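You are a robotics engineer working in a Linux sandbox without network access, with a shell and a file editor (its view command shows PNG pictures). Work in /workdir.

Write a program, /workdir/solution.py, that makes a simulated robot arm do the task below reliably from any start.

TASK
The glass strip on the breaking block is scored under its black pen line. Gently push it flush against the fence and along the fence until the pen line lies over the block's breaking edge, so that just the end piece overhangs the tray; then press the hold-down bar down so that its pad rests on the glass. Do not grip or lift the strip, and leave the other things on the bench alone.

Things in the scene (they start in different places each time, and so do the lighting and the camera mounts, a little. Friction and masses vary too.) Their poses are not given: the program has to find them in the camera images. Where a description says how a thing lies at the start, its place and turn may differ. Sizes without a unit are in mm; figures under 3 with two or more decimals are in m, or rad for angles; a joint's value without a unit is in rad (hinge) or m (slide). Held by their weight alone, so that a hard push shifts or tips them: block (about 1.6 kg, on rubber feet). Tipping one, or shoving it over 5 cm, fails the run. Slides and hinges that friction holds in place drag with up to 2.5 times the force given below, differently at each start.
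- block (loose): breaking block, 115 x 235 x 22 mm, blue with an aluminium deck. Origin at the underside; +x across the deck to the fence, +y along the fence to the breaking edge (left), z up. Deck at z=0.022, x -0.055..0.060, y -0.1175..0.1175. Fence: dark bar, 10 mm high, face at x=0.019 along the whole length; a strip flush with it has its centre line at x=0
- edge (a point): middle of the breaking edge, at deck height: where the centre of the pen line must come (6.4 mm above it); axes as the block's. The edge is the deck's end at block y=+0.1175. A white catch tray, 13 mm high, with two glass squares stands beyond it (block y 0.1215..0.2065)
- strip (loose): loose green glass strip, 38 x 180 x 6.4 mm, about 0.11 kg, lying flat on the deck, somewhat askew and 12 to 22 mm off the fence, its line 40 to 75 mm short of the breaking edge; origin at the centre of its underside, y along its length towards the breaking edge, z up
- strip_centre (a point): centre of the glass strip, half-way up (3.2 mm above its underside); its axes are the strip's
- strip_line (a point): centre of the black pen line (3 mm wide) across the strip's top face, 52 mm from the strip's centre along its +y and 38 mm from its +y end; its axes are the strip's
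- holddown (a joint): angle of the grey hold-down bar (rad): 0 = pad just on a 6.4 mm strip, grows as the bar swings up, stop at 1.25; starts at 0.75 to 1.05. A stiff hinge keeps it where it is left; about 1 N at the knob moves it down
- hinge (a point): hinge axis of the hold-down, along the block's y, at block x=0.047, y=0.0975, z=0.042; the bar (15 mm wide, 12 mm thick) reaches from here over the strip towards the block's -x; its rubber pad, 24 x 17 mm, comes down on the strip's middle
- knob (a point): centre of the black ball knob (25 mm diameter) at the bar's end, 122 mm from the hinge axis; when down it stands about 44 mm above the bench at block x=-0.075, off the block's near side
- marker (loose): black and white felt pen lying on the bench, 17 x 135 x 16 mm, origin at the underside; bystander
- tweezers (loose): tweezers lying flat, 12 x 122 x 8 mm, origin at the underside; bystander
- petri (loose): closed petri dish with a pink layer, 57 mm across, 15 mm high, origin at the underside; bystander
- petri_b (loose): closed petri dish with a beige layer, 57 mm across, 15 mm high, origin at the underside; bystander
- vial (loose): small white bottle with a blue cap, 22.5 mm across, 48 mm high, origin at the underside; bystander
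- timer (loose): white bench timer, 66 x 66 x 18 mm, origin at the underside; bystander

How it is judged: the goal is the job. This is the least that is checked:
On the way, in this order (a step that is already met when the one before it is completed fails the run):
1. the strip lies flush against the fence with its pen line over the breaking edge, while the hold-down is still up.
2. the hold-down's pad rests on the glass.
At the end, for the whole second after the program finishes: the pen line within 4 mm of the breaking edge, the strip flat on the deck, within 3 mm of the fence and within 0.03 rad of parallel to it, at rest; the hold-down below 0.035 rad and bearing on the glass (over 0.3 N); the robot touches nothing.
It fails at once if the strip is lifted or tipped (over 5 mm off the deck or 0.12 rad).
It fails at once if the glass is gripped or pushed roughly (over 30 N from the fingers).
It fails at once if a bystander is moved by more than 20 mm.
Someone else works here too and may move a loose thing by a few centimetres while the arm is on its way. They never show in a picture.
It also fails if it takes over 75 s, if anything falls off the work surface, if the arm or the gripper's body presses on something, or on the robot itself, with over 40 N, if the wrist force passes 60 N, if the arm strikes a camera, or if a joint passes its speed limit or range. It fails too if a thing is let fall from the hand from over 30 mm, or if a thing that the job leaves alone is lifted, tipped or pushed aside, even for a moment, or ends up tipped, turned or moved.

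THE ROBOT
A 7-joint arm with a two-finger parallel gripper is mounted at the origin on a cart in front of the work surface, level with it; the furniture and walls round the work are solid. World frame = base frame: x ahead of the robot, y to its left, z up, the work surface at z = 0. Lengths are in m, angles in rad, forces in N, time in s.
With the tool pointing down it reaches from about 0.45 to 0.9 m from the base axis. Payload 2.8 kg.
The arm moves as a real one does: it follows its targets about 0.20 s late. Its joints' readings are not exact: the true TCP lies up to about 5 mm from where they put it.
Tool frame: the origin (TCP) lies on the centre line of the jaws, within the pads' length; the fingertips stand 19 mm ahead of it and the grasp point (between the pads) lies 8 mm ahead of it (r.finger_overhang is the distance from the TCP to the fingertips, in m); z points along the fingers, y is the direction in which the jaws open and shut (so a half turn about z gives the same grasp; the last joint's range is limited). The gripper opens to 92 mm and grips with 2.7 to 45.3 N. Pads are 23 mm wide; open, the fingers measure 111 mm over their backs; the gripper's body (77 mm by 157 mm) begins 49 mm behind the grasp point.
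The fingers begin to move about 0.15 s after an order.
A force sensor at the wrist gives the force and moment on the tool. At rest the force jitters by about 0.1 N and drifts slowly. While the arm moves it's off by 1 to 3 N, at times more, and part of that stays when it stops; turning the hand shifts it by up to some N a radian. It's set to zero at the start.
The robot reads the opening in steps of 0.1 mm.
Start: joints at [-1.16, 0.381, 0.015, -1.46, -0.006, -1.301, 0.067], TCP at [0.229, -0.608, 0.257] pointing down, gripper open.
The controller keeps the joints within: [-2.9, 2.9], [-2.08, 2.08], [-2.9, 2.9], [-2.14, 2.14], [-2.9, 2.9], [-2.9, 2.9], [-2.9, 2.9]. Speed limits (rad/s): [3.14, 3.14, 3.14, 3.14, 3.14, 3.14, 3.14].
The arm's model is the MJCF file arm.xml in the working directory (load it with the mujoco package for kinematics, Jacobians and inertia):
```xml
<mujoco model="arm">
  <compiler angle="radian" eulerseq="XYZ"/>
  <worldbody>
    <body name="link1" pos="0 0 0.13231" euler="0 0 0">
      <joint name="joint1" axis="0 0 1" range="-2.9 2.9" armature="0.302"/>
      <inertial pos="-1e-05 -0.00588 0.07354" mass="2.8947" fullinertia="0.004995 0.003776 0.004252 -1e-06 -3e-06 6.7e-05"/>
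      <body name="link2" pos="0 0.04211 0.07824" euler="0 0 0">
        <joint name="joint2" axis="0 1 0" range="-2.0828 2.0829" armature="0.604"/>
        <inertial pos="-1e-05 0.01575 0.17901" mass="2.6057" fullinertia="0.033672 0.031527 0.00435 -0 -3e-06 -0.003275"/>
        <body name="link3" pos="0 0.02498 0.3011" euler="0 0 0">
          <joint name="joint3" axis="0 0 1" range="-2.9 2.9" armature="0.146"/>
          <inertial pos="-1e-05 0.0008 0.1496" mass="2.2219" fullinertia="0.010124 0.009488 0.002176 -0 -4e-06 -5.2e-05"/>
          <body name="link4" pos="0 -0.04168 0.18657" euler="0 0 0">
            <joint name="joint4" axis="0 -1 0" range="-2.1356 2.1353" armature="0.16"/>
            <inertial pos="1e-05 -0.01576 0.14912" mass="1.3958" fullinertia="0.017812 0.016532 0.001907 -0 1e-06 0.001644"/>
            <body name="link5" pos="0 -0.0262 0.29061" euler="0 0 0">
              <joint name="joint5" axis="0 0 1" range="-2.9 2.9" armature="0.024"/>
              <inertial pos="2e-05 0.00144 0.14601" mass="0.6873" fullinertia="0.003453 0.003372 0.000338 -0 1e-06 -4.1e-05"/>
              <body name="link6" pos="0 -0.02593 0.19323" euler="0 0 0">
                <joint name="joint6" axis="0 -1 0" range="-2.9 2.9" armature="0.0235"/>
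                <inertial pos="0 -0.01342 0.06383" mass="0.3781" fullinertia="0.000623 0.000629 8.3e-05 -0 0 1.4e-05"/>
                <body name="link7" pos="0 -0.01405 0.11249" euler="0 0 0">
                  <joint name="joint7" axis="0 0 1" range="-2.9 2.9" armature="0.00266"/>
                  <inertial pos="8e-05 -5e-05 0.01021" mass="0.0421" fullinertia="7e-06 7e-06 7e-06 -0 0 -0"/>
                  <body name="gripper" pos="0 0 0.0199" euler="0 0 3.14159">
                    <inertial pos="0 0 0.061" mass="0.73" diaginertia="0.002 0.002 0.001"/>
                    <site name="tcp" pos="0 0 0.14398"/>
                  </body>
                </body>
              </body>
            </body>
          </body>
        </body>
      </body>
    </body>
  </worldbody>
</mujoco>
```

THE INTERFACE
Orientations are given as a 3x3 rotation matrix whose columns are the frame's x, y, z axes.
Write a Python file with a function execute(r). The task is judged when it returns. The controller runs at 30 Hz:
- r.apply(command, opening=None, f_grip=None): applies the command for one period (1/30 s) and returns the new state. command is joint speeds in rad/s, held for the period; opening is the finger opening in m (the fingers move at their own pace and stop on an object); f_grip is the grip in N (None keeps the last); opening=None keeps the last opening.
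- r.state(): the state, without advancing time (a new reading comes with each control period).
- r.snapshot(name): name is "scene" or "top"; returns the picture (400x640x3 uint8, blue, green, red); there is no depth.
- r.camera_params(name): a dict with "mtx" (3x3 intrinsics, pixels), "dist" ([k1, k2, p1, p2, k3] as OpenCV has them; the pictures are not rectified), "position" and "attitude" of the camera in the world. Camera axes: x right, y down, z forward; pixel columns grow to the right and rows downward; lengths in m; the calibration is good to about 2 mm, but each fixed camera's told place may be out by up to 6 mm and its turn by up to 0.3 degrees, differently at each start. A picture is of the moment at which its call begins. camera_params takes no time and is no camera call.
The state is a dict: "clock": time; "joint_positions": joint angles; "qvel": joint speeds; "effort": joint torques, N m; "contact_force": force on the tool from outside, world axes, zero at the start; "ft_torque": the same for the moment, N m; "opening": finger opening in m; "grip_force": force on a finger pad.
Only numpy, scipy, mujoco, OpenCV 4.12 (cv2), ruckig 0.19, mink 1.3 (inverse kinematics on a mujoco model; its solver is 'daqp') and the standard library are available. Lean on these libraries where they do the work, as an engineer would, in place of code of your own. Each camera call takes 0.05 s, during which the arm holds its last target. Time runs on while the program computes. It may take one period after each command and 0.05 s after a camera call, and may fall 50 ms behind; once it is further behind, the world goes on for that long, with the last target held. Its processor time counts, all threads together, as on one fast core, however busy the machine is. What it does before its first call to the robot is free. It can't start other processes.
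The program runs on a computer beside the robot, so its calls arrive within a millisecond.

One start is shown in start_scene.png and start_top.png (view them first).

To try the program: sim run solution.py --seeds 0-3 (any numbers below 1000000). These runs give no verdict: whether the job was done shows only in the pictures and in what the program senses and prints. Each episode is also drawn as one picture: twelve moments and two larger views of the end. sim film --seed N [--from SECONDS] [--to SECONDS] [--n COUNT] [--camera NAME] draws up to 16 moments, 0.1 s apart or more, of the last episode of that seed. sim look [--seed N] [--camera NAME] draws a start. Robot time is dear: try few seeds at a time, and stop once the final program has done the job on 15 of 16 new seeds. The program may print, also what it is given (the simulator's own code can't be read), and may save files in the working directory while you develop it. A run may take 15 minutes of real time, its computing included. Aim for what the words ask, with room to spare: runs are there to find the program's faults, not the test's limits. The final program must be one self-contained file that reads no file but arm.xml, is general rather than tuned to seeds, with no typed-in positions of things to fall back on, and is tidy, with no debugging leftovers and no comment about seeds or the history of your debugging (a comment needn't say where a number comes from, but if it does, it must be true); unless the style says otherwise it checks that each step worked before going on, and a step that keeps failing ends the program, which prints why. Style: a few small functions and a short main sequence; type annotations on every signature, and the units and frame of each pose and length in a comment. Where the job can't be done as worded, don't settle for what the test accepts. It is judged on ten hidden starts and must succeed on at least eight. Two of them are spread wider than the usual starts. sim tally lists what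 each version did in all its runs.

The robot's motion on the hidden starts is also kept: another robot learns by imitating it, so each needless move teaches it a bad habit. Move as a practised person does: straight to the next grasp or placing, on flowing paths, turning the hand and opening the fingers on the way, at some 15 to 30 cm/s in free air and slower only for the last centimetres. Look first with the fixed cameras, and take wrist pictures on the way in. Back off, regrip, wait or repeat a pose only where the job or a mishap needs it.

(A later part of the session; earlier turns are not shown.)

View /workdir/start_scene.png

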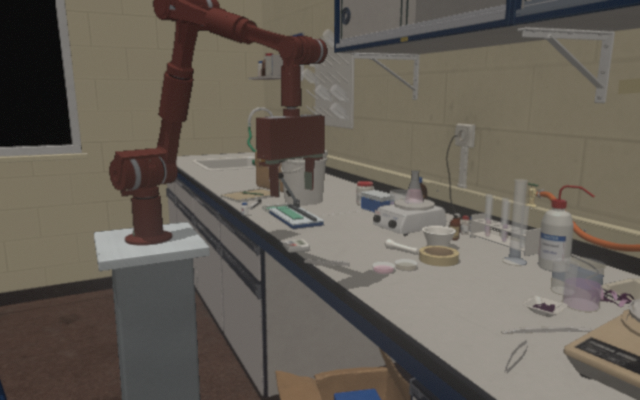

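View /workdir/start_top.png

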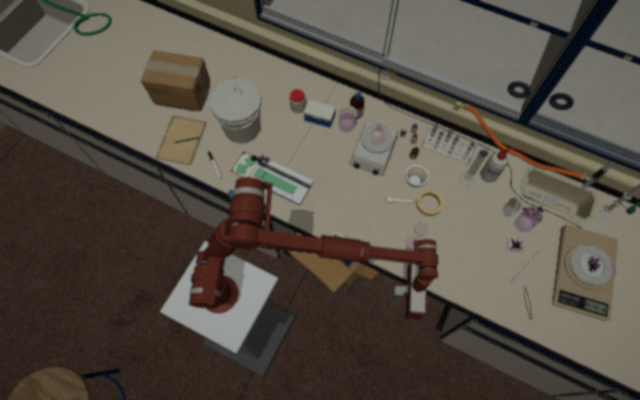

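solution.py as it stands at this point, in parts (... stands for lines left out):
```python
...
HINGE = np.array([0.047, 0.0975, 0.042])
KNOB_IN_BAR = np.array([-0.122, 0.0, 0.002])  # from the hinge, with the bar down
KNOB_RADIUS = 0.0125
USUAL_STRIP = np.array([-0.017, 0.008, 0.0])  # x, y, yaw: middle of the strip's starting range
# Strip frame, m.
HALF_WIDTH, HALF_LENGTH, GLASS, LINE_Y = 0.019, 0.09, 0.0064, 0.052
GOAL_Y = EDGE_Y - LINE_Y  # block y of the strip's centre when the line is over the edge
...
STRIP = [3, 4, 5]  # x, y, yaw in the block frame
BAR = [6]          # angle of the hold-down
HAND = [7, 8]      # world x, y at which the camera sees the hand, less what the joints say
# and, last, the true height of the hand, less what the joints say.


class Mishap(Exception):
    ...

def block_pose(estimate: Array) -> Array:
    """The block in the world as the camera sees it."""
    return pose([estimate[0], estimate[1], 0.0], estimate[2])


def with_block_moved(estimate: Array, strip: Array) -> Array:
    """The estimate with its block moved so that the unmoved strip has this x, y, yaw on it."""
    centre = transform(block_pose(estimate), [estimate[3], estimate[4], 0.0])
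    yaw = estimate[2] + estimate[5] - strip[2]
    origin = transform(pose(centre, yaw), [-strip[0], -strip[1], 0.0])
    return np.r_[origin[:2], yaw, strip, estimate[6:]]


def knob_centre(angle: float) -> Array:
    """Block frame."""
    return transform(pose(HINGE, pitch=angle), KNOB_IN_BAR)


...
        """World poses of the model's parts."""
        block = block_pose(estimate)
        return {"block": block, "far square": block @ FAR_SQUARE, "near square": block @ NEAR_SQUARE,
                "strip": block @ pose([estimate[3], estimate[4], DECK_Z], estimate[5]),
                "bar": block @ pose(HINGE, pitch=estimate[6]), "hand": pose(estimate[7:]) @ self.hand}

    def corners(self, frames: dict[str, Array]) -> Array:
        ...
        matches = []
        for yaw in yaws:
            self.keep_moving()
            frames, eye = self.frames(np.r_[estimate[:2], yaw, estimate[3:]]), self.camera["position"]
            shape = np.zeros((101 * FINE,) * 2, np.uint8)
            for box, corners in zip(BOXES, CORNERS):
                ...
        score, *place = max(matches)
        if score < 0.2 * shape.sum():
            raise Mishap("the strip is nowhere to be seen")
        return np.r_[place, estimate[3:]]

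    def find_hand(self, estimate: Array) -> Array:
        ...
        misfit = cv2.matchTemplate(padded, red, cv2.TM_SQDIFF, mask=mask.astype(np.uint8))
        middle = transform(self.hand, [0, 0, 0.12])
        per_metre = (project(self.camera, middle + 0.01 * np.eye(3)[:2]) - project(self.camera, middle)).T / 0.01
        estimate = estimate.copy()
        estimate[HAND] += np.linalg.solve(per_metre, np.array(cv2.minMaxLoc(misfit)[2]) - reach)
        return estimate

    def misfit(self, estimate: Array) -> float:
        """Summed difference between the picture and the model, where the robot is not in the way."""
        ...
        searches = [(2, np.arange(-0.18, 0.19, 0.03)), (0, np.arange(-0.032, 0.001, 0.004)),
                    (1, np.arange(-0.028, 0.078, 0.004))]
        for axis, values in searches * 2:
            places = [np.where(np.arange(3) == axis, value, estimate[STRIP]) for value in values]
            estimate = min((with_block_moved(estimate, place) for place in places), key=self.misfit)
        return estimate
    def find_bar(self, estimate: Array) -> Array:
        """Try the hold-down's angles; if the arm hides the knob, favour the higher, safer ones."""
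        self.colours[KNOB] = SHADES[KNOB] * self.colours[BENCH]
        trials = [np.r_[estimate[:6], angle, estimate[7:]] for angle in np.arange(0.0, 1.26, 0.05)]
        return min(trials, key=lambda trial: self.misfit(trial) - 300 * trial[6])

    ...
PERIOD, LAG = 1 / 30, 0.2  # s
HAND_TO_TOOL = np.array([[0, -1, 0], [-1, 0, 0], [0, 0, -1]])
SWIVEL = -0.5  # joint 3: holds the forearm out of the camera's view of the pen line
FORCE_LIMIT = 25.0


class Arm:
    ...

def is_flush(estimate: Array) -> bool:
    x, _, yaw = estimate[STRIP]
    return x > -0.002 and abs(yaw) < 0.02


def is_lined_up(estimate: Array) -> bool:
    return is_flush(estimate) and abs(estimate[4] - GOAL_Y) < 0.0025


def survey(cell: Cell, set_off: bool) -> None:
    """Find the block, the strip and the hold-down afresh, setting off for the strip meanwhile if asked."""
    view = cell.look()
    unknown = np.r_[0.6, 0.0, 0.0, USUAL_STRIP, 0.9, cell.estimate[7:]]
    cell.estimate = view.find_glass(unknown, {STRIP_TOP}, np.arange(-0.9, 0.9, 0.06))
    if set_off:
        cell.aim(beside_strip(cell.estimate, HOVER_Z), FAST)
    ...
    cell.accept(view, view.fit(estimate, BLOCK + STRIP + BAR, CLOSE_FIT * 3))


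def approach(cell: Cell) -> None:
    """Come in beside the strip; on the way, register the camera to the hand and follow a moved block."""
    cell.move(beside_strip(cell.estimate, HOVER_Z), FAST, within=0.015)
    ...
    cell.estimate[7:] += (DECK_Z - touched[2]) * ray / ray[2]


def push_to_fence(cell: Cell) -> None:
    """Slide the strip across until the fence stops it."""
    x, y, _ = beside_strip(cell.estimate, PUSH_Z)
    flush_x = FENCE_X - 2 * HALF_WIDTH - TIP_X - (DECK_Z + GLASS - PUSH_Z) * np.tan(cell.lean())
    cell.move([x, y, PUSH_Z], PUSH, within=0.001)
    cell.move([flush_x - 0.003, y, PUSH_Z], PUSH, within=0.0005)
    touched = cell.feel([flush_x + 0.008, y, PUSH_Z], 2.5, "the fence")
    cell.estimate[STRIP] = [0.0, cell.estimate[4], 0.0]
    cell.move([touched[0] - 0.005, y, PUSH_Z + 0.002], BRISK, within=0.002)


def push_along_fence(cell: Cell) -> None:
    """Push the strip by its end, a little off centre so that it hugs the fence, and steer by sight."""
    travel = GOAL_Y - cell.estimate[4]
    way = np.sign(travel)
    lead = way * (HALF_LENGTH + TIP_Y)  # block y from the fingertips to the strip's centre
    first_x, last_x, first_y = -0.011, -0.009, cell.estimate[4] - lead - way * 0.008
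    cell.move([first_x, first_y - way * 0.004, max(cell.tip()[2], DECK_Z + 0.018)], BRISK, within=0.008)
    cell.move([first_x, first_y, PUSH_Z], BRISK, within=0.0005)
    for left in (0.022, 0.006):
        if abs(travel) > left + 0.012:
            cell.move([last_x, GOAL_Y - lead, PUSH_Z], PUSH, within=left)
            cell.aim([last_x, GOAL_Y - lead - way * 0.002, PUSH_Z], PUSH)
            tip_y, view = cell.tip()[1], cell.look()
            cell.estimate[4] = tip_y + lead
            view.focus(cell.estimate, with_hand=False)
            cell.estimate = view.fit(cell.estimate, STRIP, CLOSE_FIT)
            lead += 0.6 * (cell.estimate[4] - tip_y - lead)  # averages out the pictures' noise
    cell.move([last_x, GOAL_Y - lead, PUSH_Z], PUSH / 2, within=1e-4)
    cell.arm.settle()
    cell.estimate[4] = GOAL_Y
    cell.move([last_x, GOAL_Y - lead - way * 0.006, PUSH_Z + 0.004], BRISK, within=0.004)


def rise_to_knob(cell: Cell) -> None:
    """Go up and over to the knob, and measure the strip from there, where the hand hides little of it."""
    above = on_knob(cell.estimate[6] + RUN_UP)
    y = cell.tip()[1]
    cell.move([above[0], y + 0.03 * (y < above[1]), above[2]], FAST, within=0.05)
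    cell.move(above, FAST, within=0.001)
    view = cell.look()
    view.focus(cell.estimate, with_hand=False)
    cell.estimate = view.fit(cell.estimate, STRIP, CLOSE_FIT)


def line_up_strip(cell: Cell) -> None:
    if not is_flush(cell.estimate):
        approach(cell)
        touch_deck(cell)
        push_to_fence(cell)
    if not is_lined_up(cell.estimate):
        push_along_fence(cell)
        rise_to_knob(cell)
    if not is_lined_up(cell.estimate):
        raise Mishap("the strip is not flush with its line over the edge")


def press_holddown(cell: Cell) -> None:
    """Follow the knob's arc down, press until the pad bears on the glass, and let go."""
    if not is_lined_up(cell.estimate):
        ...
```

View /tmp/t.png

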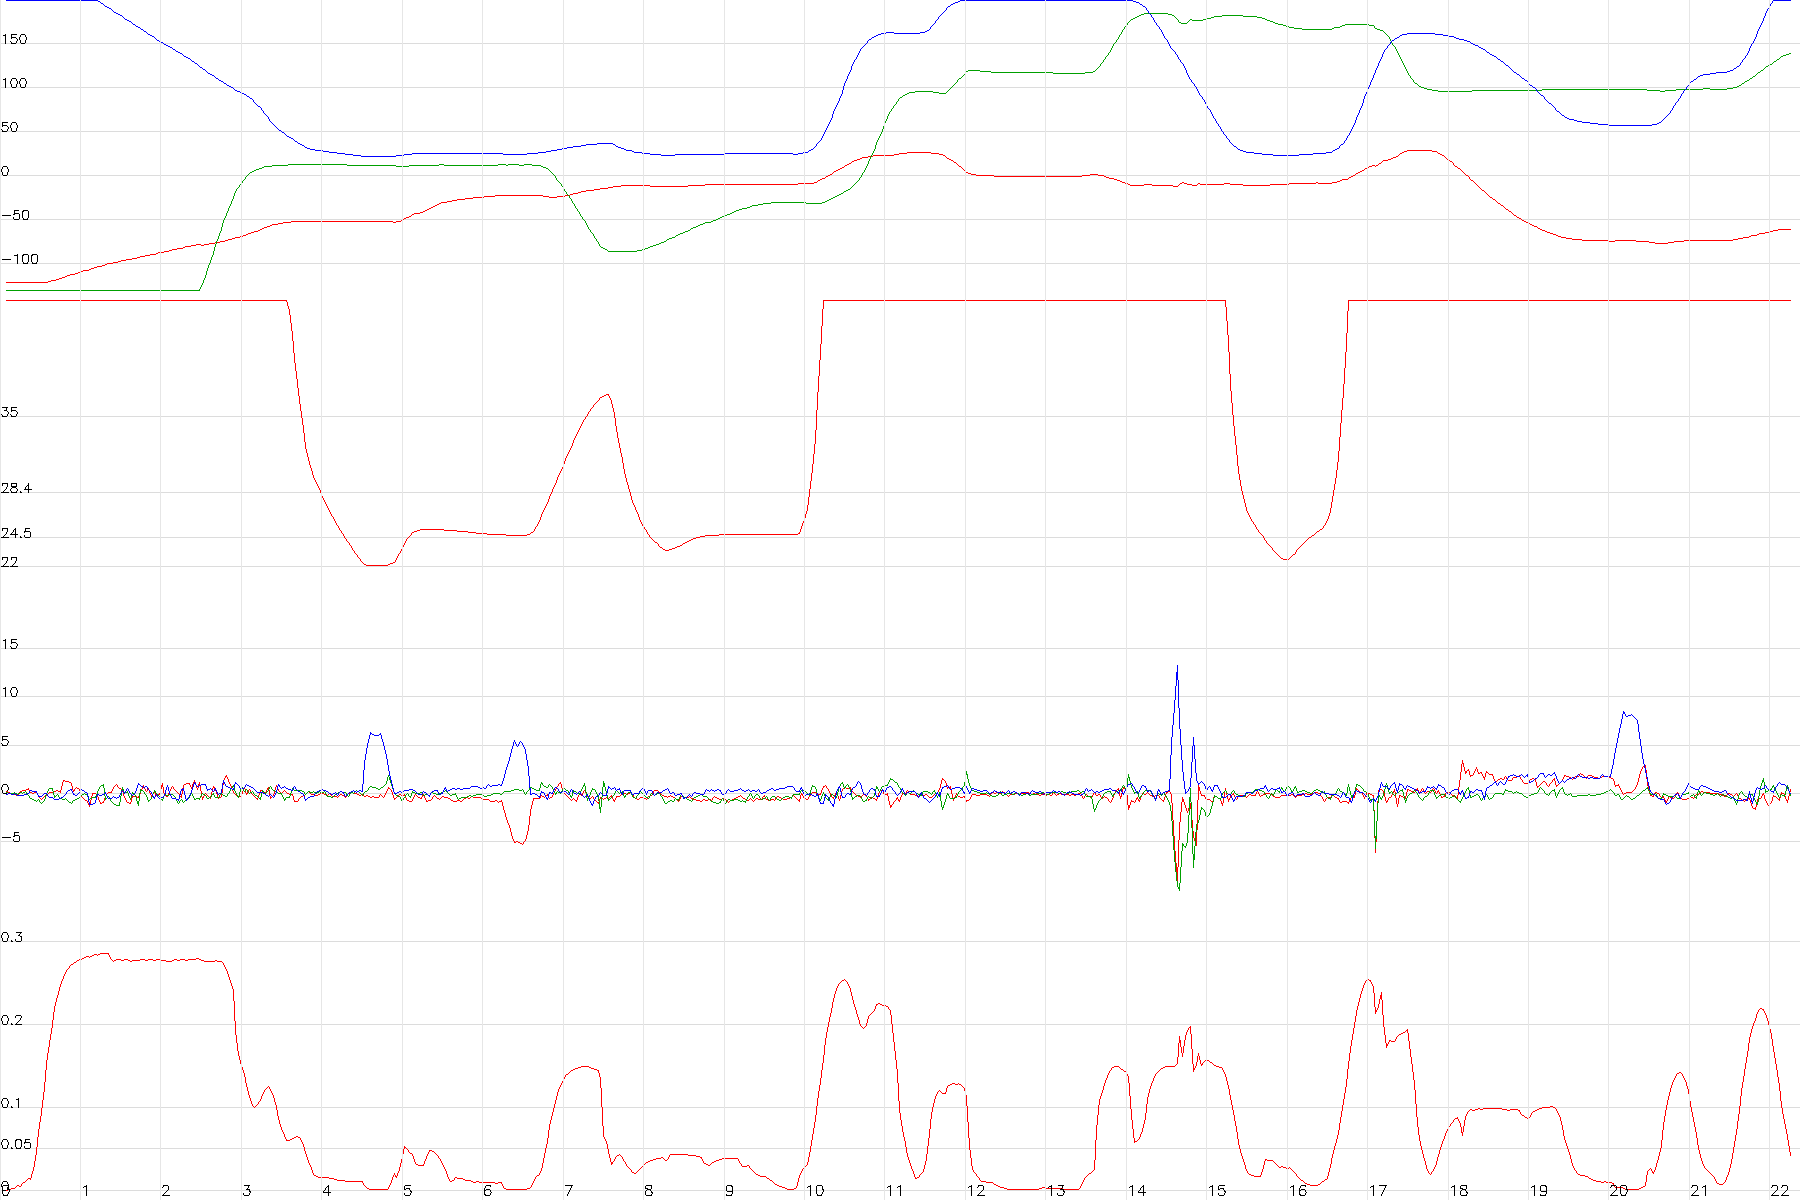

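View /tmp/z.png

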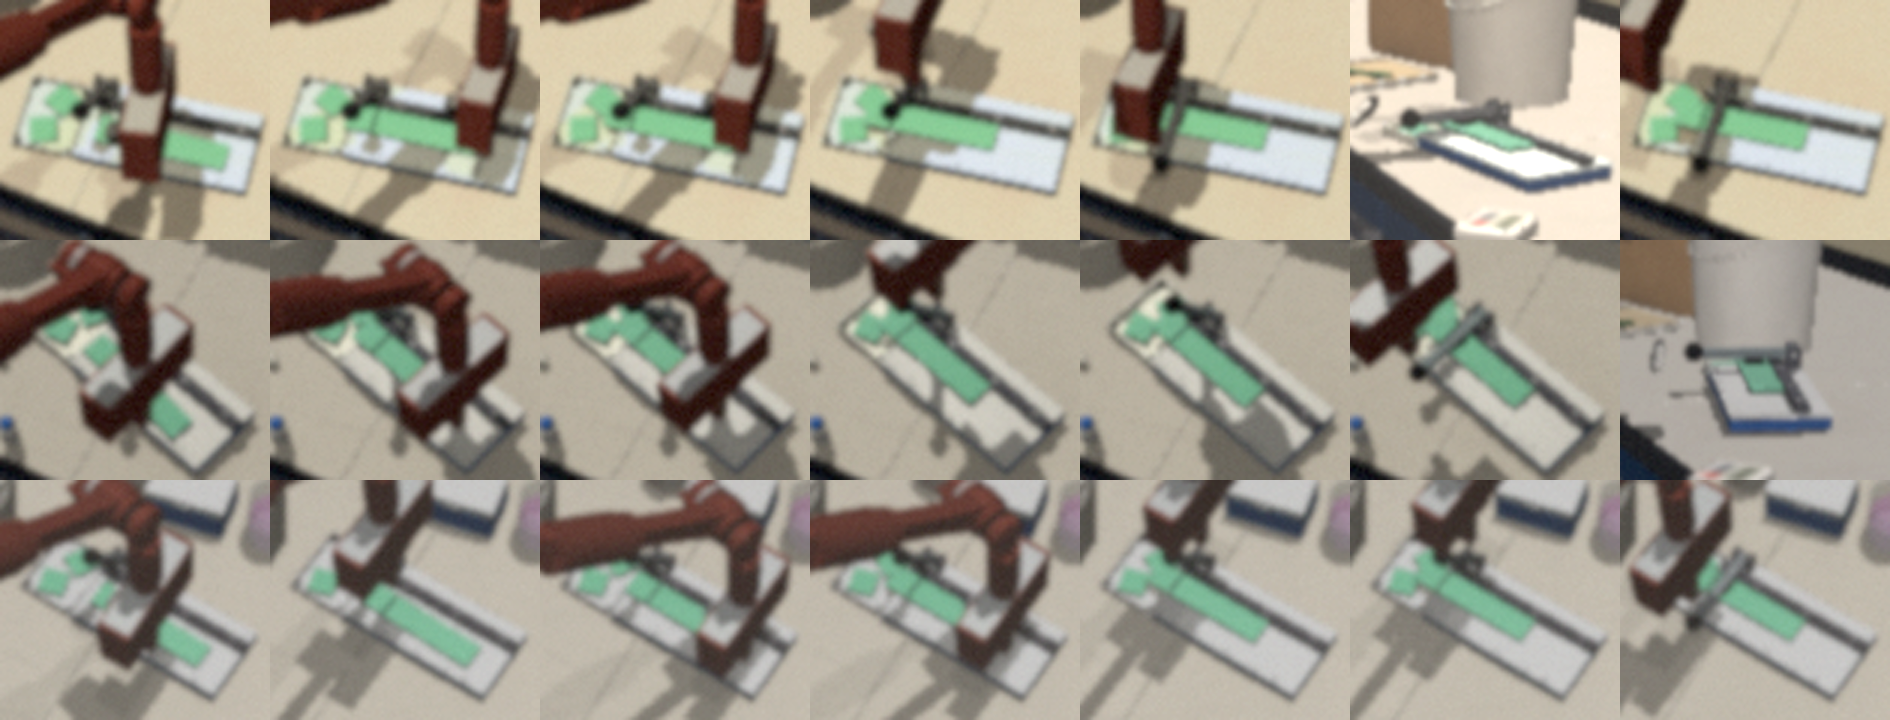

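```bash
cd /workdir; python - <<'E'
s=open('solution.py').read()
def rep(a,b):
    global s
    assert a in s,a
    s=s.replace(a,b)
a=s.index("def push_to_fence");b=s.index("def press_holddown")
s=s[:a]+'''def push_to_fence(cell: Cell) -> None:
    """Slide the strip across until the fence stops it."""
    x, y, _ = beside_strip(cell.estimate, PUSH_Z)
    flush_x = FENCE_X - 2 * HALF_WIDTH - TIP_X
    cell.move([x, y, PUSH_Z], PUSH, within=0.001)
    cell.move([flush_x - 0.003, y, PUSH_Z], PUSH, within=0.0005)
    touched = cell.feel([flush_x + 0.008, y, PUSH_Z], 2.5, "the fence")
    cell.estimate[HAND] += (flush_x - touched[0]) * cell.block()[:2, 0]
    cell.estimate[STRIP] = [0.0, cell.estimate[STRIP_Y], 0.0]
    cell.move([flush_x - 0.005, y, PUSH_Z + 0.002], BRISK, within=0.002)


def push_along_fence(cell: Cell) -> None:
    """Push the strip by its end, off centre and slightly inwards so that it hugs the fence; steer by sight."""
    travel = GOAL_Y - cell.estimate[STRIP_Y]
    if travel < 0:
        raise Mishap("the pen line lies beyond the breaking edge")
    lead = HALF_LENGTH + TIP_Y  # block y from the fingertips to the strip's centre
    first_x, last_x, first_y = -0.011, -0.009, cell.estimate[STRIP_Y] - lead - 0.008
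    cell.move([first_x, first_y - 0.004, max(cell.tip()[2], DECK_Z + 0.018)], BRISK, within=0.008)
    cell.move([first_x, first_y, PUSH_Z], BRISK, within=0.0005)
    for left in (0.022, 0.006):
        if travel > left + 0.012:
            cell.move([last_x, GOAL_Y - lead, PUSH_Z], PUSH, within=left)
            cell.aim([last_x, GOAL_Y - lead - 0.002, PUSH_Z], PUSH)
            tip_y = cell.tip()[1]
            measure_strip(cell, tip_y + lead)
            lead += 0.6 * (cell.estimate[STRIP_Y] - tip_y - lead)  # averages out the pictures' noise
    cell.move([last_x, GOAL_Y - lead, PUSH_Z], PUSH / 2, within=1e-4)
    cell.arm.settle()
    cell.move([last_x, GOAL_Y - lead - 0.006, PUSH_Z + 0.004], BRISK, within=0.004)


def rise_to_knob(cell: Cell) -> None:
    """Go up and over to the knob, and measure the strip from there, where the hand hides little of it."""
    x, y, z = on_knob(cell.estimate[ANGLE] + RUN_UP)
    cell.move([x, cell.tip()[1] + 0.03, z], FAST, within=0.05)
    cell.move([x, y, z], FAST, within=0.001)
    measure_strip(cell, GOAL_Y)


def line_up_strip(cell: Cell) -> None:
    if not is_flush(cell.estimate):
        approach(cell)
        touch_deck(cell)
        push_to_fence(cell)
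        push_along_fence(cell)
        rise_to_knob(cell)
    elif not is_lined_up(cell.estimate):
        push_along_fence(cell)
        rise_to_knob(cell)
    if not is_lined_up(cell.estimate):
        raise Mishap("the strip is not flush with its line over the edge")


'''+s[b:]
rep('''    if not is_flush(cell.estimate):
        approach(cell)
        touch_deck(cell)
        push_to_fence(cell)
        push_along_fence(cell)
        rise_to_knob(cell)
    elif not is_lined_up(cell.estimate):
        push_along_fence(cell)
        rise_to_knob(cell)
''','''    """Do whichever of the two pushes the strip still needs, and check the result."""
    if not is_flush(cell.estimate):
        approach(cell)
        touch_deck(cell)
        push_to_fence(cell)
    if not is_lined_up(cell.estimate):
        push_along_fence(cell)
    rise_to_knob(cell)
''')
rep('''    cell.move([x, cell.tip()[1] + 0.03, z], FAST, within=0.05)''','''    cell.move([x, min(cell.tip()[1] + 0.03, y), z], FAST, within=0.05)''')
rep('''def approach(''','''def measure_strip(cell: Cell, expected_y: float) -> None:
    """Measure a strip that should be flush with the fence, its centre near this block y."""
    view = cell.look()
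    cell.estimate[STRIP] = [0.0, expected_y, 0.0]
    view.focus(cell.estimate, with_hand=False)
    cell.estimate = view.fit(cell.estimate, STRIP, CLOSE_FIT)


def approach(''')
rep("abs(yaw) < 0.02\n","abs(yaw) < 0.022\n")
rep("abs(estimate[4] - GOAL_Y) < 0.0025","-0.0025 < estimate[STRIP_Y] - GOAL_Y < 0.003")
rep("unknown = np.r_[0.6, 0.0, 0.0, USUAL_STRIP, 0.9, cell.estimate[7:]]\n    cell.estimate = view.find_glass(unknown,","template = np.r_[np.zeros(3), USUAL_STRIP, USUAL_ANGLE, cell.estimate[HAND_ERROR]]\n    cell.estimate = view.find_glass(template,")
rep("""USUAL_STRIP = np.array([-0.017, 0.008, 0.0])  # x, y, yaw: middle of the strip's starting range
""","""# Middles of the starting ranges, where the searches begin: the strip's x, y, yaw and the bar's angle.
USUAL_STRIP, USUAL_ANGLE = np.array([-0.017, 0.008, 0.0]), 0.9
""")
rep("# and, last, the true height of the hand, less what the joints say.\n","HAND_ERROR = [7, 8, 9]  # the same, and the hand's true height less what the joints say\nYAW, STRIP_Y, ANGLE = BLOCK[2], STRIP[1], BAR[0]\n")
s=s.replace("estimate[7:]]","estimate[HAND_ERROR]]").replace("estimate[7:]","estimate[HAND_ERROR]").replace("estimate[6]","estimate[ANGLE]").replace("trial[6]","trial[ANGLE]").replace("estimate[2]","estimate[YAW]")
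rep("""    return pose([estimate[0], estimate[1], 0.0], estimate[YAW])
""","""    x, y, yaw = estimate[BLOCK]
    return pose([x, y, 0.0], yaw)


def strip_pose(estimate: Array) -> Array:
    \"\"\"The strip in the world as the camera sees it.\"\"\"
    x, y, yaw = estimate[STRIP]
    return block_pose(estimate) @ pose([x, y, DECK_Z], yaw)


def changed(estimate: Array, entries: list[int], values: Any) -> Array:
    \"\"\"A copy of the estimate with these entries replaced.\"\"\"
    estimate = estimate.copy()
    estimate[entries] = values
    return estimate
""")
a=s.index("    centre = transform(block_pose(estimate), [estimate[3]");b=s.index("\n\ndef knob_centre")
s=s[:a]+'''    block = strip_pose(estimate) @ np.linalg.inv(pose([*strip[:2], DECK_Z], strip[2]))
    return changed(estimate, BLOCK + STRIP, [*block[:2, 3], np.arctan2(block[1, 0], block[0, 0]), *strip])
'''+s[b:]
rep('''"strip": block @ pose([estimate[3], estimate[4], DECK_Z], estimate[5]),
                "bar": block @ pose(HINGE, pitch=estimate[ANGLE]), "hand"''','''"strip": strip_pose(estimate), "bar": block @ pose(HINGE, pitch=estimate[ANGLE]),
                "hand"''')
rep("np.r_[estimate[:2], yaw, estimate[3:]]","changed(estimate, [YAW], yaw)")
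rep("np.r_[place, estimate[3:]]","changed(estimate, BLOCK, place)")
rep("np.r_[estimate[:6], angle, estimate[HAND_ERROR]]","changed(estimate, BAR, angle)")
rep("""        estimate = estimate.copy()
        estimate[HAND] += np.linalg.solve(per_metre, np.array(cv2.minMaxLoc(misfit)[2]) - reach)
        return estimate
""","""        shift = np.linalg.solve(per_metre, np.array(cv2.minMaxLoc(misfit)[2]) - reach)
        return changed(estimate, HAND, estimate[HAND] + shift)
""")
rep("np.where(np.arange(3) == axis, value, estimate[STRIP])","changed(estimate[STRIP], [axis], value)")
rep("FORCE_LIMIT = 25.0\n","FORCE_LIMIT = 20.0  # N: a move that meets more than this is broken off\n")
open('solution.py','w').write(s)
E
cat solution.py; awk 'length>120' solution.py
```

```text
"""Line the scored glass strip up on the breaking block and lower the hold-down onto it.

The shut fingers push the strip to the fence, then along it, and then press the knob down.
Poses come from fitting a drawn model of the block and the hand to the top camera's pictures;
the deck, the fence and the end of the hold-down's travel are found by touch.

Units are m, rad, s and N. Frames:
  world: the robot's base frame.
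  block: origin at its underside, x towards the fence, y towards the breaking edge, z up.
  hand:  origin between the fingertips, x along the jaws' travel, z up towards the wrist.
"""
import time
from collections import deque
from typing import Any, Callable, Sequence

import cv2
import mink
import mujoco
import numpy as np
from ruckig import InputParameter, OutputParameter, Ruckig, Synchronization
from scipy.spatial.transform import Rotation

Array = np.ndarray
Vector = Sequence[float] | Array

# Block frame, m.
DECK_Z, DECK_NEAR_X, FENCE_X, EDGE_Y = 0.022, -0.055, 0.019, 0.1175
HINGE = np.array([0.047, 0.0975, 0.042])
KNOB_IN_BAR = np.array([-0.122, 0.0, 0.002])  # from the hinge, with the bar down
KNOB_RADIUS = 0.0125
# Middles of the starting ranges, where the searches begin: the strip's x, y, yaw and the bar's angle.
USUAL_STRIP, USUAL_ANGLE = np.array([-0.017, 0.008, 0.0]), 0.9
# Strip frame, m.
HALF_WIDTH, HALF_LENGTH, GLASS, LINE_Y = 0.019, 0.09, 0.0064, 0.052
GOAL_Y = EDGE_Y - LINE_Y  # block y of the strip's centre when the line is over the edge
# Hand frame, m: half sizes of the shut fingertips.
TIP_X, TIP_Y = 0.0055, 0.0115

PUSH_Z = DECK_Z + 0.0025  # block z of the fingertips while they push
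HOVER_Z, CLEAR_Z = 0.085, 0.2  # block z of the fingertips on the way in, and out of the camera's way
FAST, BRISK, PUSH, CREEP = 0.28, 0.15, 0.04, 0.01  # m/s
RUN_UP = 0.2  # rad above the raised bar at which the fingertips join the knob's arc
TRIES = 3
AGREEMENT = 0.77  # least overlap of the seen and the modelled glass for an estimate to be trusted

# An estimate is one vector, indexed by:
BLOCK = [0, 1, 2]  # x, y, yaw in the world as the camera sees it
STRIP = [3, 4, 5]  # x, y, yaw in the block frame
BAR = [6]          # angle of the hold-down
HAND = [7, 8]      # world x, y at which the camera sees the hand, less what the joints say
HAND_ERROR = [7, 8, 9]  # the same, and the hand's true height less what the joints say
YAW, STRIP_Y, ANGLE = BLOCK[2], STRIP[1], BAR[0]


class Mishap(Exception):
    """A step did not turn out as it should."""


def pose(position: Vector, yaw: float = 0.0, pitch: float = 0.0) -> Array:
    """4x4 transform: turned by yaw about z, then by pitch about its own y."""
    matrix = np.eye(4)
    matrix[:3, :3] = Rotation.from_euler("ZY", [yaw, pitch]).as_matrix()
    matrix[:3, 3] = position
    return matrix


def transform(frame: Array, points: Any) -> Array:
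    """Points (..., 3) of a frame, expressed in that frame's parent."""
    return np.asarray(points) @ frame[:3, :3].T + frame[:3, 3]


def block_pose(estimate: Array) -> Array:
    """The block in the world as the camera sees it."""
    x, y, yaw = estimate[BLOCK]
    return pose([x, y, 0.0], yaw)


def strip_pose(estimate: Array) -> Array:
    """The strip in the world as the camera sees it."""
    x, y, yaw = estimate[STRIP]
    return block_pose(estimate) @ pose([x, y, DECK_Z], yaw)


def changed(estimate: Array, entries: list[int], values: Any) -> Array:
    """A copy of the estimate with these entries replaced."""
    estimate = estimate.copy()
    estimate[entries] = values
    return estimate


def with_block_moved(estimate: Array, strip: Array) -> Array:
    """The estimate with its block moved so that the unmoved strip has this x, y, yaw on it."""
    block = strip_pose(estimate) @ np.linalg.inv(pose([*strip[:2], DECK_Z], strip[2]))
    return changed(estimate, BLOCK + STRIP, [*block[:2, 3], np.arctan2(block[1, 0], block[0, 0]), *strip])


def knob_centre(angle: float) -> Array:
    """Block frame."""
    return transform(pose(HINGE, pitch=angle), KNOB_IN_BAR)


# ---------------------------------------------------------------- seeing

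# Surfaces of the model. Those before GLASS_SIDE show the arm's shadow.
(BENCH, TRAY_SIDE, TRAY, BLOCK_SIDE, DECK, FENCE_SIDE, FENCE, GLASS_SIDE, SQUARE, STRIP_TOP,
 LINE, BRACKET, BAR_TOP, KNOB, HAND_END, HAND_SIDE, HAND_RIM, HAND_TOP) = range(18)
# Their usual blue, green and red as shares of the bench's; each fit refines them.
SHADES = np.array([
    (1, 1, 1), (.5, .5, .5), (1.26, 1.19, 1.13), (.53, .47, .46), (1.22, 1.11, 1.06),
    (.56, .52, .5), (.47, .43, .41), (.59, .6, .55), (.86, .99, .63), (.87, .99, .63),
    (.48, .52, .35), (.37, .34, .34), (.61, .56, .52), (.22, .2, .19), (.12, .14, .26),
    (.13, .14, .26), (.37, .36, .62), (1.07, .99, .95)])
# Boxes: frame, limits in x, y and z (m), surface of the x faces, the y faces and the top.
BOXES = [
    ("block", (-.053, .042), (.1215, .198), (0, .013), (TRAY_SIDE, TRAY_SIDE, TRAY)),
    ("far square", (-.0184, .0184), (-.0184, .0184), (0, GLASS), (GLASS_SIDE, GLASS_SIDE, SQUARE)),
    ("near square", (-.0184, .0184), (-.0184, .0184), (0, GLASS), (GLASS_SIDE, GLASS_SIDE, SQUARE)),
    ("block", (DECK_NEAR_X, .06), (-EDGE_Y, EDGE_Y), (.001, DECK_Z), (BLOCK_SIDE, BLOCK_SIDE, DECK)),
    ("block", (FENCE_X, .0328), (-EDGE_Y, EDGE_Y), (DECK_Z, .032), (FENCE_SIDE, FENCE_SIDE, FENCE)),
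    ("strip", (-HALF_WIDTH, HALF_WIDTH), (-HALF_LENGTH, HALF_LENGTH), (0, GLASS),
     (GLASS_SIDE, GLASS_SIDE, STRIP_TOP)),
    ("strip", (-HALF_WIDTH, HALF_WIDTH), (.0505, .0535), (GLASS, GLASS), (LINE,) * 3),
    ("block", (.038, .053), (.0823, .1127), (DECK_Z, .048), (BRACKET,) * 3),
    ("bar", (-.115, 0), (-.0075, .0075), (-.006, .006), (BRACKET, BRACKET, BAR_TOP)),
    ("hand", (-.0775, .0775), (-.0208, .0208), (.0795, .16), (HAND_END, HAND_SIDE, HAND_RIM)),
    ("hand", (-.0728, .0716), (-.0208, .0183), (.16, .16), (HAND_TOP,) * 3)]
FAR_SQUARE, NEAR_SQUARE = pose([.0254, .1563, .003], -0.5), pose([-.0228, .1701, .003], 0.3)
CORNERS = np.array([[(x, y, z) for x in b[1] for y in b[2] for z in b[3]] for b in BOXES])
FACES = np.array([(0, 1, 3, 2), (4, 6, 7, 5), (0, 4, 5, 1), (2, 3, 7, 6), (0, 2, 6, 4), (1, 5, 7, 3)])
# Parts that are masked, not drawn (wrist, side stub, fingers): two ends (hand frame, m), width in pixels.
UNDRAWN = [([(0, 0, .17), (0, 0, .3)], 16), ([(0, .04, .09), (0, .04, .11)], 12),
           ([(0, 0, 0), (0, 0, .02)], 10)]
# Rows: brightness and two colour axes, from blue, green and red.
CHANNELS = np.array([[1, 1, 1], [-1, 2, -1], [-1, 0, 1]]) / np.sqrt([[3], [6], [2]])
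NUDGE = np.array([1.2, 1.2, 12, 1.2, 1.2, 14, 12, 1.2, 1.2, 0]) * 1e-3  # finite-difference steps
FINE = 5  # the model is drawn this many times finer than the picture
ROUGH_FIT, CLOSE_FIT = (50, 35, 20, 12), (12, 8, 6, 6)  # outlier scale of each round, grey levels


def project(camera: dict, points: Array) -> Array:
    """Pixels (..., 2) of world points (..., 3)."""
    local = (points - camera["position"]) @ camera["attitude"]
    pixels, _ = cv2.projectPoints(local.reshape(-1, 3), np.zeros(3), np.zeros(3),
                                  camera["mtx"], camera["dist"])
    return pixels.reshape(*points.shape[:-1], 2)


def grow(mask: Array, pixels: int) -> Array:
    return cv2.dilate(mask.astype(np.uint8), np.ones((2 * pixels + 1,) * 2, np.uint8)) > 0


def greenness(image: Array) -> Array:
    """1 on the glass, 0 on anything that is not green."""
    return np.clip((image[..., 1] - np.maximum(image[..., 0], image[..., 2])) / (0.2 * image[..., 1] + 1), 0, 1)


def redness(image: Array) -> Array:
    """1 on the robot, 0 on the bench and the block, in light or shade."""
    return np.clip((image[..., 2] / (image[..., 1] + 3) - 1.15) / 0.5, 0, 1)


class View:
    """One top picture, and the fitting of the model to it."""

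    def __init__(self, camera: dict, picture: Array, hand: Array, keep_moving: Callable[[], None]) -> None:
        self.camera, self.picture = camera, picture.astype(np.float32)
        self.hand = hand  # world pose by the joints' readings
        self.keep_moving = keep_moving

    def frames(self, estimate: Array) -> dict[str, Array]:
        """World poses of the model's parts."""
        block = block_pose(estimate)
        return {"block": block, "far square": block @ FAR_SQUARE, "near square": block @ NEAR_SQUARE,
                "strip": strip_pose(estimate), "bar": block @ pose(HINGE, pitch=estimate[ANGLE]),
                "hand": pose(estimate[HAND_ERROR]) @ self.hand}

    def corners(self, frames: dict[str, Array]) -> Array:
        """Pixels of every box's corners."""
        return project(self.camera, np.array([transform(frames[b[0]], c) for b, c in zip(BOXES, CORNERS)]))

    def focus(self, estimate: Array, with_hand: bool) -> None:
        """Crop the picture to the model."""
        boxes = [with_hand or b[0] != "hand" for b in BOXES]
        pixels = self.corners(self.frames(estimate))[boxes].reshape(-1, 2)
        self.origin = np.maximum(pixels.min(0).astype(int) - 9, 0)
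        right, bottom = pixels.max(0).astype(int) + 9
        self.crop = self.picture[self.origin[1]:bottom, self.origin[0]:right]
        self.colours = SHADES * np.median(self.crop[redness(self.crop) < 0.3], axis=0)
        self.light = np.ones(self.crop.shape[:2], np.float32)

    def draw(self, estimate: Array) -> Array:
        """The surface that shows at each fine pixel of the crop."""
        self.keep_moving()
        frames = self.frames(estimate)
        knob = transform(frames["bar"], KNOB_IN_BAR)
        radius = KNOB_RADIUS * self.camera["mtx"][0, 0] / np.linalg.norm(knob - self.camera["position"])
        quads = self.corners(frames)[:, FACES]
        u, v = quads[:, :, 1] - quads[:, :, 0], quads[:, :, 2] - quads[:, :, 1]
        facing = u[..., 0] * v[..., 1] < u[..., 1] * v[..., 0]
        quads, centre = (np.round(((p - self.origin + 0.5) * FINE - 0.5) * 16).astype(np.int32, order="C")
                         for p in (quads, project(self.camera, knob)))
        surfaces = np.zeros(np.multiply(self.crop.shape[:2], FINE), np.uint8)
        for box, box_quads, box_facing in zip(BOXES, quads, facing):
            for face in np.flatnonzero(box_facing):
                cv2.fillConvexPoly(surfaces, box_quads[face], box[4][face // 2], shift=4)
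            if box[0] == "bar":
                cv2.circle(surfaces, centre.tolist(), int(radius * FINE * 16), KNOB, -1, shift=4)
        return surfaces

    def soften(self, fine: Array) -> Array:
        """A fine drawing at the camera's resolution and blur."""
        coarse = cv2.resize(fine, self.crop.shape[1::-1], interpolation=cv2.INTER_AREA)
        return cv2.GaussianBlur(coarse.astype(np.float32), (7, 7), 1.0)

    def render(self, estimate: Array) -> Array:
        """The crop as the estimate predicts it, under the present colours and shadows."""
        table = np.zeros((1, 256, 4), np.uint8)
        table[0, :len(SHADES), :3] = self.colours.round().clip(0, 255)
        table[0, :GLASS_SIDE, 3] = table[0, :GLASS_SIDE, 1]
        image = self.soften(cv2.LUT(cv2.merge([self.draw(estimate)] * 4), table))
        tint = (self.colours[BENCH] / self.colours[BENCH, 1]).astype(np.float32)
        return image[..., :3] - (1 - self.light[..., None]) * image[..., 3:] * tint

    def usable(self, estimate: Array, hand: Array) -> Array:
        """Pixels of the crop that are not hidden by the undrawn parts of the robot."""
        hidden = grow((redness(self.crop) > 0.4) & ~grow(hand, 3), 2).astype(np.uint8)
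        for ends, width in UNDRAWN:
            pixels = project(self.camera, transform(self.frames(estimate)["hand"], ends)) - self.origin
            cv2.line(hidden, *pixels.round().astype(int).tolist(), 1, width)
        return hidden == 0

    def adapt(self, estimate: Array, scale: float) -> tuple[Array, Array, Array]:
        """Update the shadows; give the pixels to use, their shares of each surface, and weights."""
        surfaces = self.draw(estimate)
        shares = np.dstack([self.soften(cv2.compare(surfaces, k, cv2.CMP_EQ)) for k in range(len(SHADES))]) / 255
        clear = self.usable(estimate, shares[..., HAND_END:].sum(2) > 0.3)
        grey = self.colours.mean(1).astype(np.float32)
        lit = shares[..., :GLASS_SIDE] @ grey[:GLASS_SIDE] * clear
        seen = self.crop.mean(2) - shares[..., GLASS_SIDE:] @ grey[GLASS_SIDE:]
        both, model = (cv2.GaussianBlur(lit ** 3 * x, (0, 0), 1.5) + 1e5 for x in (seen, lit))
        self.light = np.clip(both / model, 0.4, 1.0)
        shares[..., :GLASS_SIDE] *= self.light[..., None]
        used = clear & grow(surfaces[FINE // 2::FINE, FINE // 2::FINE] != BENCH, 3)
        error = (shares[used] @ self.colours - self.crop[used]) @ CHANNELS.T
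        return used, shares[used], 1 / (1 + (error / (scale * np.array([1.5, 1, 1]))) ** 2)

    def fit(self, estimate: Array, free: list[int], scales: Sequence[float]) -> Array:
        """Robust Gauss-Newton rounds on the free entries and, with them, the surfaces' colours."""
        estimate, count = estimate.copy(), len(free)
        for scale in scales:
            used, shares, weights = self.adapt(estimate, scale)
            base = self.render(estimate)[used]
            error = (self.crop[used] - base) @ CHANNELS.T
            slopes = np.stack([(self.render(estimate + nudge)[used] - base) @ CHANNELS.T
                               for nudge in np.diag(NUDGE)[free]], axis=2)
            design = np.block([[slopes[:, c], *(shares * (c == k) for k in range(3))] for c in range(3)])
            weighted = design.T * weights.T.ravel()
            damping = np.r_[np.full(count, 30.0), np.full(3 * len(SHADES), scale / 3)]
            step = np.linalg.solve(weighted @ design + np.diag(damping), weighted @ error.T.ravel())
            estimate[free] += np.clip(1.2 * step[:count], -4, 4) * NUDGE[free]
            self.colours = self.colours + step[count:].reshape(3, -1).T @ CHANNELS
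        return estimate

    def find_glass(self, estimate: Array, pieces: set[int], yaws: Array) -> Array:
        """Move the estimate, as a rigid whole, to where its pieces of glass best match the picture."""
        cell, height = 0.004, DECK_Z + GLASS
        x, y = np.meshgrid(np.arange(0.3, 0.95, cell), np.arange(-0.6, 0.6, cell), indexing="ij")
        grid = np.dstack([x, y, np.full_like(x, height)])
        flat = cv2.remap(self.picture, project(self.camera, grid).astype(np.float32), None, cv2.INTER_LINEAR)
        vote = (2 * greenness(flat) - 1) * ~grow(redness(flat) > 0.4, 1)
        matches = []
        for yaw in yaws:
            self.keep_moving()
            frames, eye = self.frames(changed(estimate, [YAW], yaw)), self.camera["position"]
            shape = np.zeros((101 * FINE,) * 2, np.uint8)
            for box, corners in zip(BOXES, CORNERS):
                if box[4][2] in pieces:
                    rays = transform(frames[box[0]], corners[FACES[-1]]) - eye
                    top = (eye + rays * (height - eye[2]) / rays[:, 2:])[:, :2] - estimate[:2]
< truncated lines 280-351 >
..., hand[0, 0]), 0.0, self.state["joint_positions"][2]]
        self.plan.current_position = self.plan.target_position = start
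        self.plan.max_velocity = [FAST] * 3 + [1.0] * 3
        self.plan.max_acceleration = [0.9] * 3 + [3.0] * 3
        self.plan.max_jerk = [8.0] * 3 + [20.0] * 3
        self.plan.synchronization = Synchronization.Phase

        self.trail = deque(maxlen=12)  # time and world position of the recent commands
        self.forces = deque([self.state["contact_force"]] * 12, maxlen=12)
        self.sag = np.zeros(3)  # world: where the fingertips settle, less where they were sent
        self.stepped = time.process_time()

    def hand(self) -> Array:
        """World pose of the hand frame by the joints' readings."""
        self.measured.update(self.state["joint_positions"])
        tool = self.measured.get_transform_frame_to_world("tcp", "site").as_matrix()
        return tool @ np.linalg.inv(self.tool_in_hand)

    def force_rise(self) -> Array:
        """Change of the world force over the last third of a second, which drops the sensor's offset."""
        return self.forces[-1] - np.median(list(self.forces)[:5], axis=0)

    def step(self) -> None:
        """One control period along the planned motion, with the fingers shut."""
        self.planner.update(self.plan, self.output)
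        self.output.pass_to_input(self.plan)
        *position, yaw, lean, swivel = self.plan.current_position
        position = position - self.sag
        self.tool_task.set_target(mink.SE3.from_matrix(pose(position, yaw, lean) @ self.tool_in_hand))
        self.elbow_task.set_target(np.full(7, swivel))
        speeds = mink.solve_ik(self.commanded, [self.tool_task, self.elbow_task], PERIOD, "daqp",
                               damping=1e-6, limits=self.limits)
        self.commanded.integrate_inplace(speeds, PERIOD)
        self.state = self.r.apply(speeds, opening=0.0, f_grip=20.0)
        self.stepped = time.process_time()
        self.forces.append(self.state["contact_force"])
        self.trail.append([self.state["clock"], *position])
        self.track_sag()

    def track_sag(self) -> None:
        """Learn the servo's standing error while the hand moves slowly and presses on nothing."""
        times, *path = np.transpose(self.trail)
        if np.linalg.norm(np.ptp(path, axis=1)) < 0.02 and np.linalg.norm(self.forces[-1]) < 3.0:
            due = [np.interp(times[-1] - LAG, times, axis) for axis in path]
            self.sag += 0.1 * (self.hand()[:3, 3] - due - self.sag)

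    def keep_moving(self) -> None:
        """Called during long computations, so that the motion goes on."""
        if time.process_time() - self.stepped > 0.75 * PERIOD:
            self.step()

    def aim(self, goal: Array, speed: float) -> None:
        way = np.abs(goal[:3] - self.plan.current_position[:3]) + 1e-9
        self.plan.max_velocity = [speed * way.max() / np.linalg.norm(way)] * 3 + [1.0] * 3
        self.plan.target_position = goal.tolist()

    def remaining(self) -> float:
        """Distance from the commanded fingertips to the goal."""
        return float(np.linalg.norm(np.subtract(self.plan.target_position, self.plan.current_position)[:3]))

    def stop(self) -> None:
        """Hold where the hand really is, dropping the part of the command it has not yet followed."""
        here = [*self.hand()[:3, 3], *self.plan.current_position[3:]]
        self.plan.current_position = self.plan.target_position = here
        self.plan.current_velocity = self.plan.current_acceleration = [0.0] * 6

    def run(self, within: float) -> None:
        """Go on until the goal is this near; the next goal then rounds the corner."""
        while self.remaining() > within:
            self.step()
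            if np.linalg.norm(self.forces[-1]) > FORCE_LIMIT and self.forces[-1] @ self.plan.current_velocity[:3] < 0:
                self.stop()
                raise Mishap("the hand ran into something")

    def settle(self) -> None:
        """Let the arm catch up with its command."""
        for _ in range(round(LAG / PERIOD)):
            self.step()

    def feel(self, goal: Array, force: float) -> bool:
        """Creep towards the goal and stop at a resistance of this force; False if there is none."""
        way = goal[:3] - self.plan.current_position[:3]
        self.aim(goal, CREEP)
        while self.remaining() > 1e-4:
            self.step()
            if -self.force_rise() @ way > force * np.linalg.norm(way):
                self.stop()
                return True
        return False


class Cell:
    """The arm, the top camera and the present estimate. Points are fingertip places in the block frame."""

    def __init__(self, r: Any) -> None:
        self.r, self.arm, self.camera = r, Arm(r), r.camera_params("top")
        self.estimate = np.zeros(10)

    def look(self) -> View:
        return View(self.camera, self.r.snapshot("top"), self.arm.hand(), self.arm.keep_moving)

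    def accept(self, view: View, estimate: Array) -> None:
        if view.agreement(estimate) < AGREEMENT:
            raise Mishap("the block and the strip cannot be made out")
        self.estimate = estimate

    def block(self) -> Array:
        """The block in the world as the joints' readings have it."""
        return pose(-self.estimate[HAND_ERROR]) @ block_pose(self.estimate)

    def tip(self) -> Array:
        return transform(np.linalg.inv(self.block()), self.arm.hand()[:3, 3])

    def lean(self) -> float:
        """Outward lean of the hand that just keeps the elbow off its stop at the nearest points."""
        nearest_wrist, hand_length = 0.485, 0.295
        points = transform(self.block(), [knob_centre(0.0), (DECK_NEAR_X, 0, 0)])[:, :2]
        radii = np.linalg.norm(points, axis=1)
        outwards = points @ self.block()[:2, 0] / radii
        return float(np.clip(np.max((nearest_wrist - radii) / (hand_length * outwards)), 0, 0.4))

    def goal(self, point: Vector) -> Array:
        """The arm's goal that puts the lowest edge of the fingertips at the point's height."""
        position = transform(self.block(), point) + [0, 0, TIP_X * np.sin(self.lean())]
        return np.r_[position, self.estimate[YAW], self.lean(), SWIVEL]

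    def aim(self, point: Vector, speed: float) -> None:
        self.arm.aim(self.goal(point), speed)

    def move(self, point: Vector, speed: float, within: float) -> None:
        self.aim(point, speed)
        self.arm.run(within)

    def feel(self, point: Vector, force: float, what: str) -> Array:
        """Creep towards the point until something resists; give where that was."""
        if not self.arm.feel(self.goal(point), force):
            raise Mishap(f"{what} was not felt where it should be")
        return self.tip() - [0, 0, TIP_X * np.sin(self.lean())]


# ---------------------------------------------------------------- the job

def beside_strip(estimate: Array, z: float) -> Array:
    """Block frame: over the deck by the strip's near side, with the hand's body clear of the knob."""
    x, y, yaw = estimate[STRIP]
    push_y = min(y, 0.012)
    side = x - HALF_WIDTH - (push_y - y) * yaw - TIP_Y * abs(yaw)
    return np.array([side - min(0.006, (side - DECK_NEAR_X) / 2) - TIP_X, push_y, z])


def on_knob(angle: float) -> Array:
    """Block frame: the fingertips at the knob when the bar has this angle.

    Their near edge meets the raised ball head-on and drifts outwards over it as it comes down,
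    so friction helps instead of jamming the hinge. They end centred on the ball.
    """
    edge = KNOB_IN_BAR + [-TIP_X * (1 - angle), 0, KNOB_RADIUS]
    return transform(pose(HINGE, pitch=angle), edge) + [TIP_X, 0, 0]


def is_flush(estimate: Array) -> bool:
    x, _, yaw = estimate[STRIP]
    return x > -0.002 and abs(yaw) < 0.022


def is_lined_up(estimate: Array) -> bool:
    return is_flush(estimate) and -0.0025 < estimate[STRIP_Y] - GOAL_Y < 0.003


def survey(cell: Cell, set_off: bool) -> None:
    """Find the block, the strip and the hold-down afresh, setting off for the strip meanwhile if asked."""
    view = cell.look()
    template = np.r_[np.zeros(3), USUAL_STRIP, USUAL_ANGLE, cell.estimate[HAND_ERROR]]
    cell.estimate = view.find_glass(template, {STRIP_TOP}, np.arange(-0.9, 0.9, 0.06))
    if set_off:
        cell.aim(beside_strip(cell.estimate, HOVER_Z), FAST)
    view.focus(cell.estimate, with_hand=False)
    estimate = view.find_block(cell.estimate)
    view.focus(estimate, with_hand=False)
    estimate = view.find_bar(view.fit(estimate, BLOCK + STRIP, ROUGH_FIT))
    cell.accept(view, view.fit(estimate, BLOCK + STRIP + BAR, CLOSE_FIT * 3))


def measure_strip(cell: Cell, expected_y: float) -> None:
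    """Measure a strip that should be flush with the fence, its centre near this block y."""
    view = cell.look()
    cell.estimate[STRIP] = [0.0, expected_y, 0.0]
    view.focus(cell.estimate, with_hand=False)
    cell.estimate = view.fit(cell.estimate, STRIP, CLOSE_FIT)


def approach(cell: Cell) -> None:
    """Come in beside the strip; on the way, register the camera to the hand and follow a moved block."""
    cell.move(beside_strip(cell.estimate, HOVER_Z), FAST, within=0.015)
    cell.aim(beside_strip(cell.estimate, DECK_Z + 0.025), 0.08)
    view = cell.look()
    view.focus(cell.estimate, with_hand=True)
    cell.estimate = view.fit(view.find_hand(cell.estimate), HAND, CLOSE_FIT)
    if view.agreement(cell.estimate) < AGREEMENT:
        cell.aim(beside_strip(cell.estimate, HOVER_Z - 0.015), 0.08)
        yaws = cell.estimate[YAW] + np.arange(-0.36, 0.37, 0.03)
        estimate = view.find_glass(cell.estimate, {STRIP_TOP, SQUARE}, yaws)
        view.focus(estimate, with_hand=True)
        estimate = view.fit(estimate, BLOCK + HAND, ROUGH_FIT[2:] + CLOSE_FIT)
        cell.accept(view, view.fit(estimate, BLOCK + STRIP, CLOSE_FIT))
        cell.move(beside_strip(cell.estimate, HOVER_Z - 0.02), BRISK, within=0.015)
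    cell.move(beside_strip(cell.estimate, DECK_Z + 0.022), BRISK, within=0.01)


def touch_deck(cell: Cell) -> None:
    """Learn the hand's true height, which the joints give too roughly for a push on thin glass."""
    cell.move(beside_strip(cell.estimate, DECK_Z + 0.005), 0.08, within=0.001)
    touched = cell.feel(beside_strip(cell.estimate, DECK_Z - 0.009), 3.0, "the deck")
    # The camera looks at a slant, so the error in height had passed for a sideways one too.
    ray = cell.arm.hand()[:3, 3] - cell.camera["position"]
    cell.estimate[HAND_ERROR] += (DECK_Z - touched[2]) * ray / ray[2]


def push_to_fence(cell: Cell) -> None:
    """Slide the strip across until the fence stops it."""
    x, y, _ = beside_strip(cell.estimate, PUSH_Z)
    flush_x = FENCE_X - 2 * HALF_WIDTH - TIP_X
    cell.move([x, y, PUSH_Z], PUSH, within=0.001)
    cell.move([flush_x - 0.003, y, PUSH_Z], PUSH, within=0.0005)
    touched = cell.feel([flush_x + 0.008, y, PUSH_Z], 2.5, "the fence")
    cell.estimate[HAND] += (flush_x - touched[0]) * cell.block()[:2, 0]
    cell.estimate[STRIP] = [0.0, cell.estimate[STRIP_Y], 0.0]
    cell.move([flush_x - 0.005, y, PUSH_Z + 0.002], BRISK, within=0.002)


def push_along_fence(cell: Cell) -> None:
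    """Push the strip by its end, off centre and slightly inwards so that it hugs the fence; steer by sight."""
    travel = GOAL_Y - cell.estimate[STRIP_Y]
    if travel < 0:
        raise Mishap("the pen line lies beyond the breaking edge")
    lead = HALF_LENGTH + TIP_Y  # block y from the fingertips to the strip's centre
    first_x, last_x, first_y = -0.011, -0.009, cell.estimate[STRIP_Y] - lead - 0.008
    cell.move([first_x, first_y - 0.004, max(cell.tip()[2], DECK_Z + 0.018)], BRISK, within=0.008)
    cell.move([first_x, first_y, PUSH_Z], BRISK, within=0.0005)
    for left in (0.022, 0.006):
        if travel > left + 0.012:
            cell.move([last_x, GOAL_Y - lead, PUSH_Z], PUSH, within=left)
            cell.aim([last_x, GOAL_Y - lead - 0.002, PUSH_Z], PUSH)
            tip_y = cell.tip()[1]
            measure_strip(cell, tip_y + lead)
            lead += 0.6 * (cell.estimate[STRIP_Y] - tip_y - lead)  # averages out the pictures' noise
    cell.move([last_x, GOAL_Y - lead, PUSH_Z], PUSH / 2, within=1e-4)
    cell.arm.settle()
    cell.move([last_x, GOAL_Y - lead - 0.006, PUSH_Z + 0.004], BRISK, within=0.004)


def rise_to_knob(cell: Cell) -> None:
    """Go up and over to the knob, and measure the strip from there, where the hand hides little of it."""
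    x, y, z = on_knob(cell.estimate[ANGLE] + RUN_UP)
    cell.move([x, min(cell.tip()[1] + 0.03, y), z], FAST, within=0.05)
    cell.move([x, y, z], FAST, within=0.001)
    measure_strip(cell, GOAL_Y)


def line_up_strip(cell: Cell) -> None:
    """Do whichever of the two pushes the strip still needs, and check the result."""
    if not is_flush(cell.estimate):
        approach(cell)
        touch_deck(cell)
        push_to_fence(cell)
    if not is_lined_up(cell.estimate):
        push_along_fence(cell)
    rise_to_knob(cell)
    if not is_lined_up(cell.estimate):
        raise Mishap("the strip is not flush with its line over the edge")


def press_holddown(cell: Cell) -> None:
    """Follow the knob's arc down, press until the pad bears on the glass, and let go."""
    if not is_lined_up(cell.estimate):
        raise Mishap("the strip has shifted under the hold-down")
    for angle in np.arange(cell.estimate[ANGLE] + RUN_UP, 0.06, -0.04):
        cell.move(on_knob(angle), 0.1, within=0.014)
    cell.move(on_knob(0.03), 0.1, within=0.001)
    touched = cell.feel(on_knob(0.0) - [0, 0, 0.008], 4.0, "the end of the hold-down's travel")
    if touched[2] > on_knob(0.018)[2]:
        raise Mishap("the hold-down stopped short of the glass")
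    cell.move(touched + [0, 0, 0.004], PUSH / 2, within=0.001)
    cell.move(touched + [0, 0, 0.06], BRISK, within=1e-4)
    cell.arm.settle()


def withdraw(cell: Cell) -> None:
    """After a mishap: rise, and go where the camera sees past the hand."""
    x, y, z = cell.tip()
    if z < CLEAR_Z - 0.02:
        cell.move([x, y, CLEAR_Z], BRISK, within=0.03)
        cell.move([0.0, EDGE_Y, CLEAR_Z], FAST, within=0.001)
    cell.arm.settle()


def attempt(cell: Cell, step: Callable[[Cell], None], look_first: bool) -> bool:
    """Do a step; after a mishap, withdraw, look again and repeat it, a few times at most."""
    for tried in range(TRIES):
        try:
            if look_first or tried:
                survey(cell, set_off=not tried)
            step(cell)
            return True
        except Mishap as mishap:
            print(f"{step.__name__}: {mishap}")
            withdraw(cell)
    print(f"Giving up: {step.__name__} failed {TRIES} times.")
    return False


def execute(r: Any) -> None:
    cv2.setNumThreads(1)
    cell = Cell(r)
    if attempt(cell, line_up_strip, look_first=True):
        attempt(cell, press_holddown, look_first=False)
```

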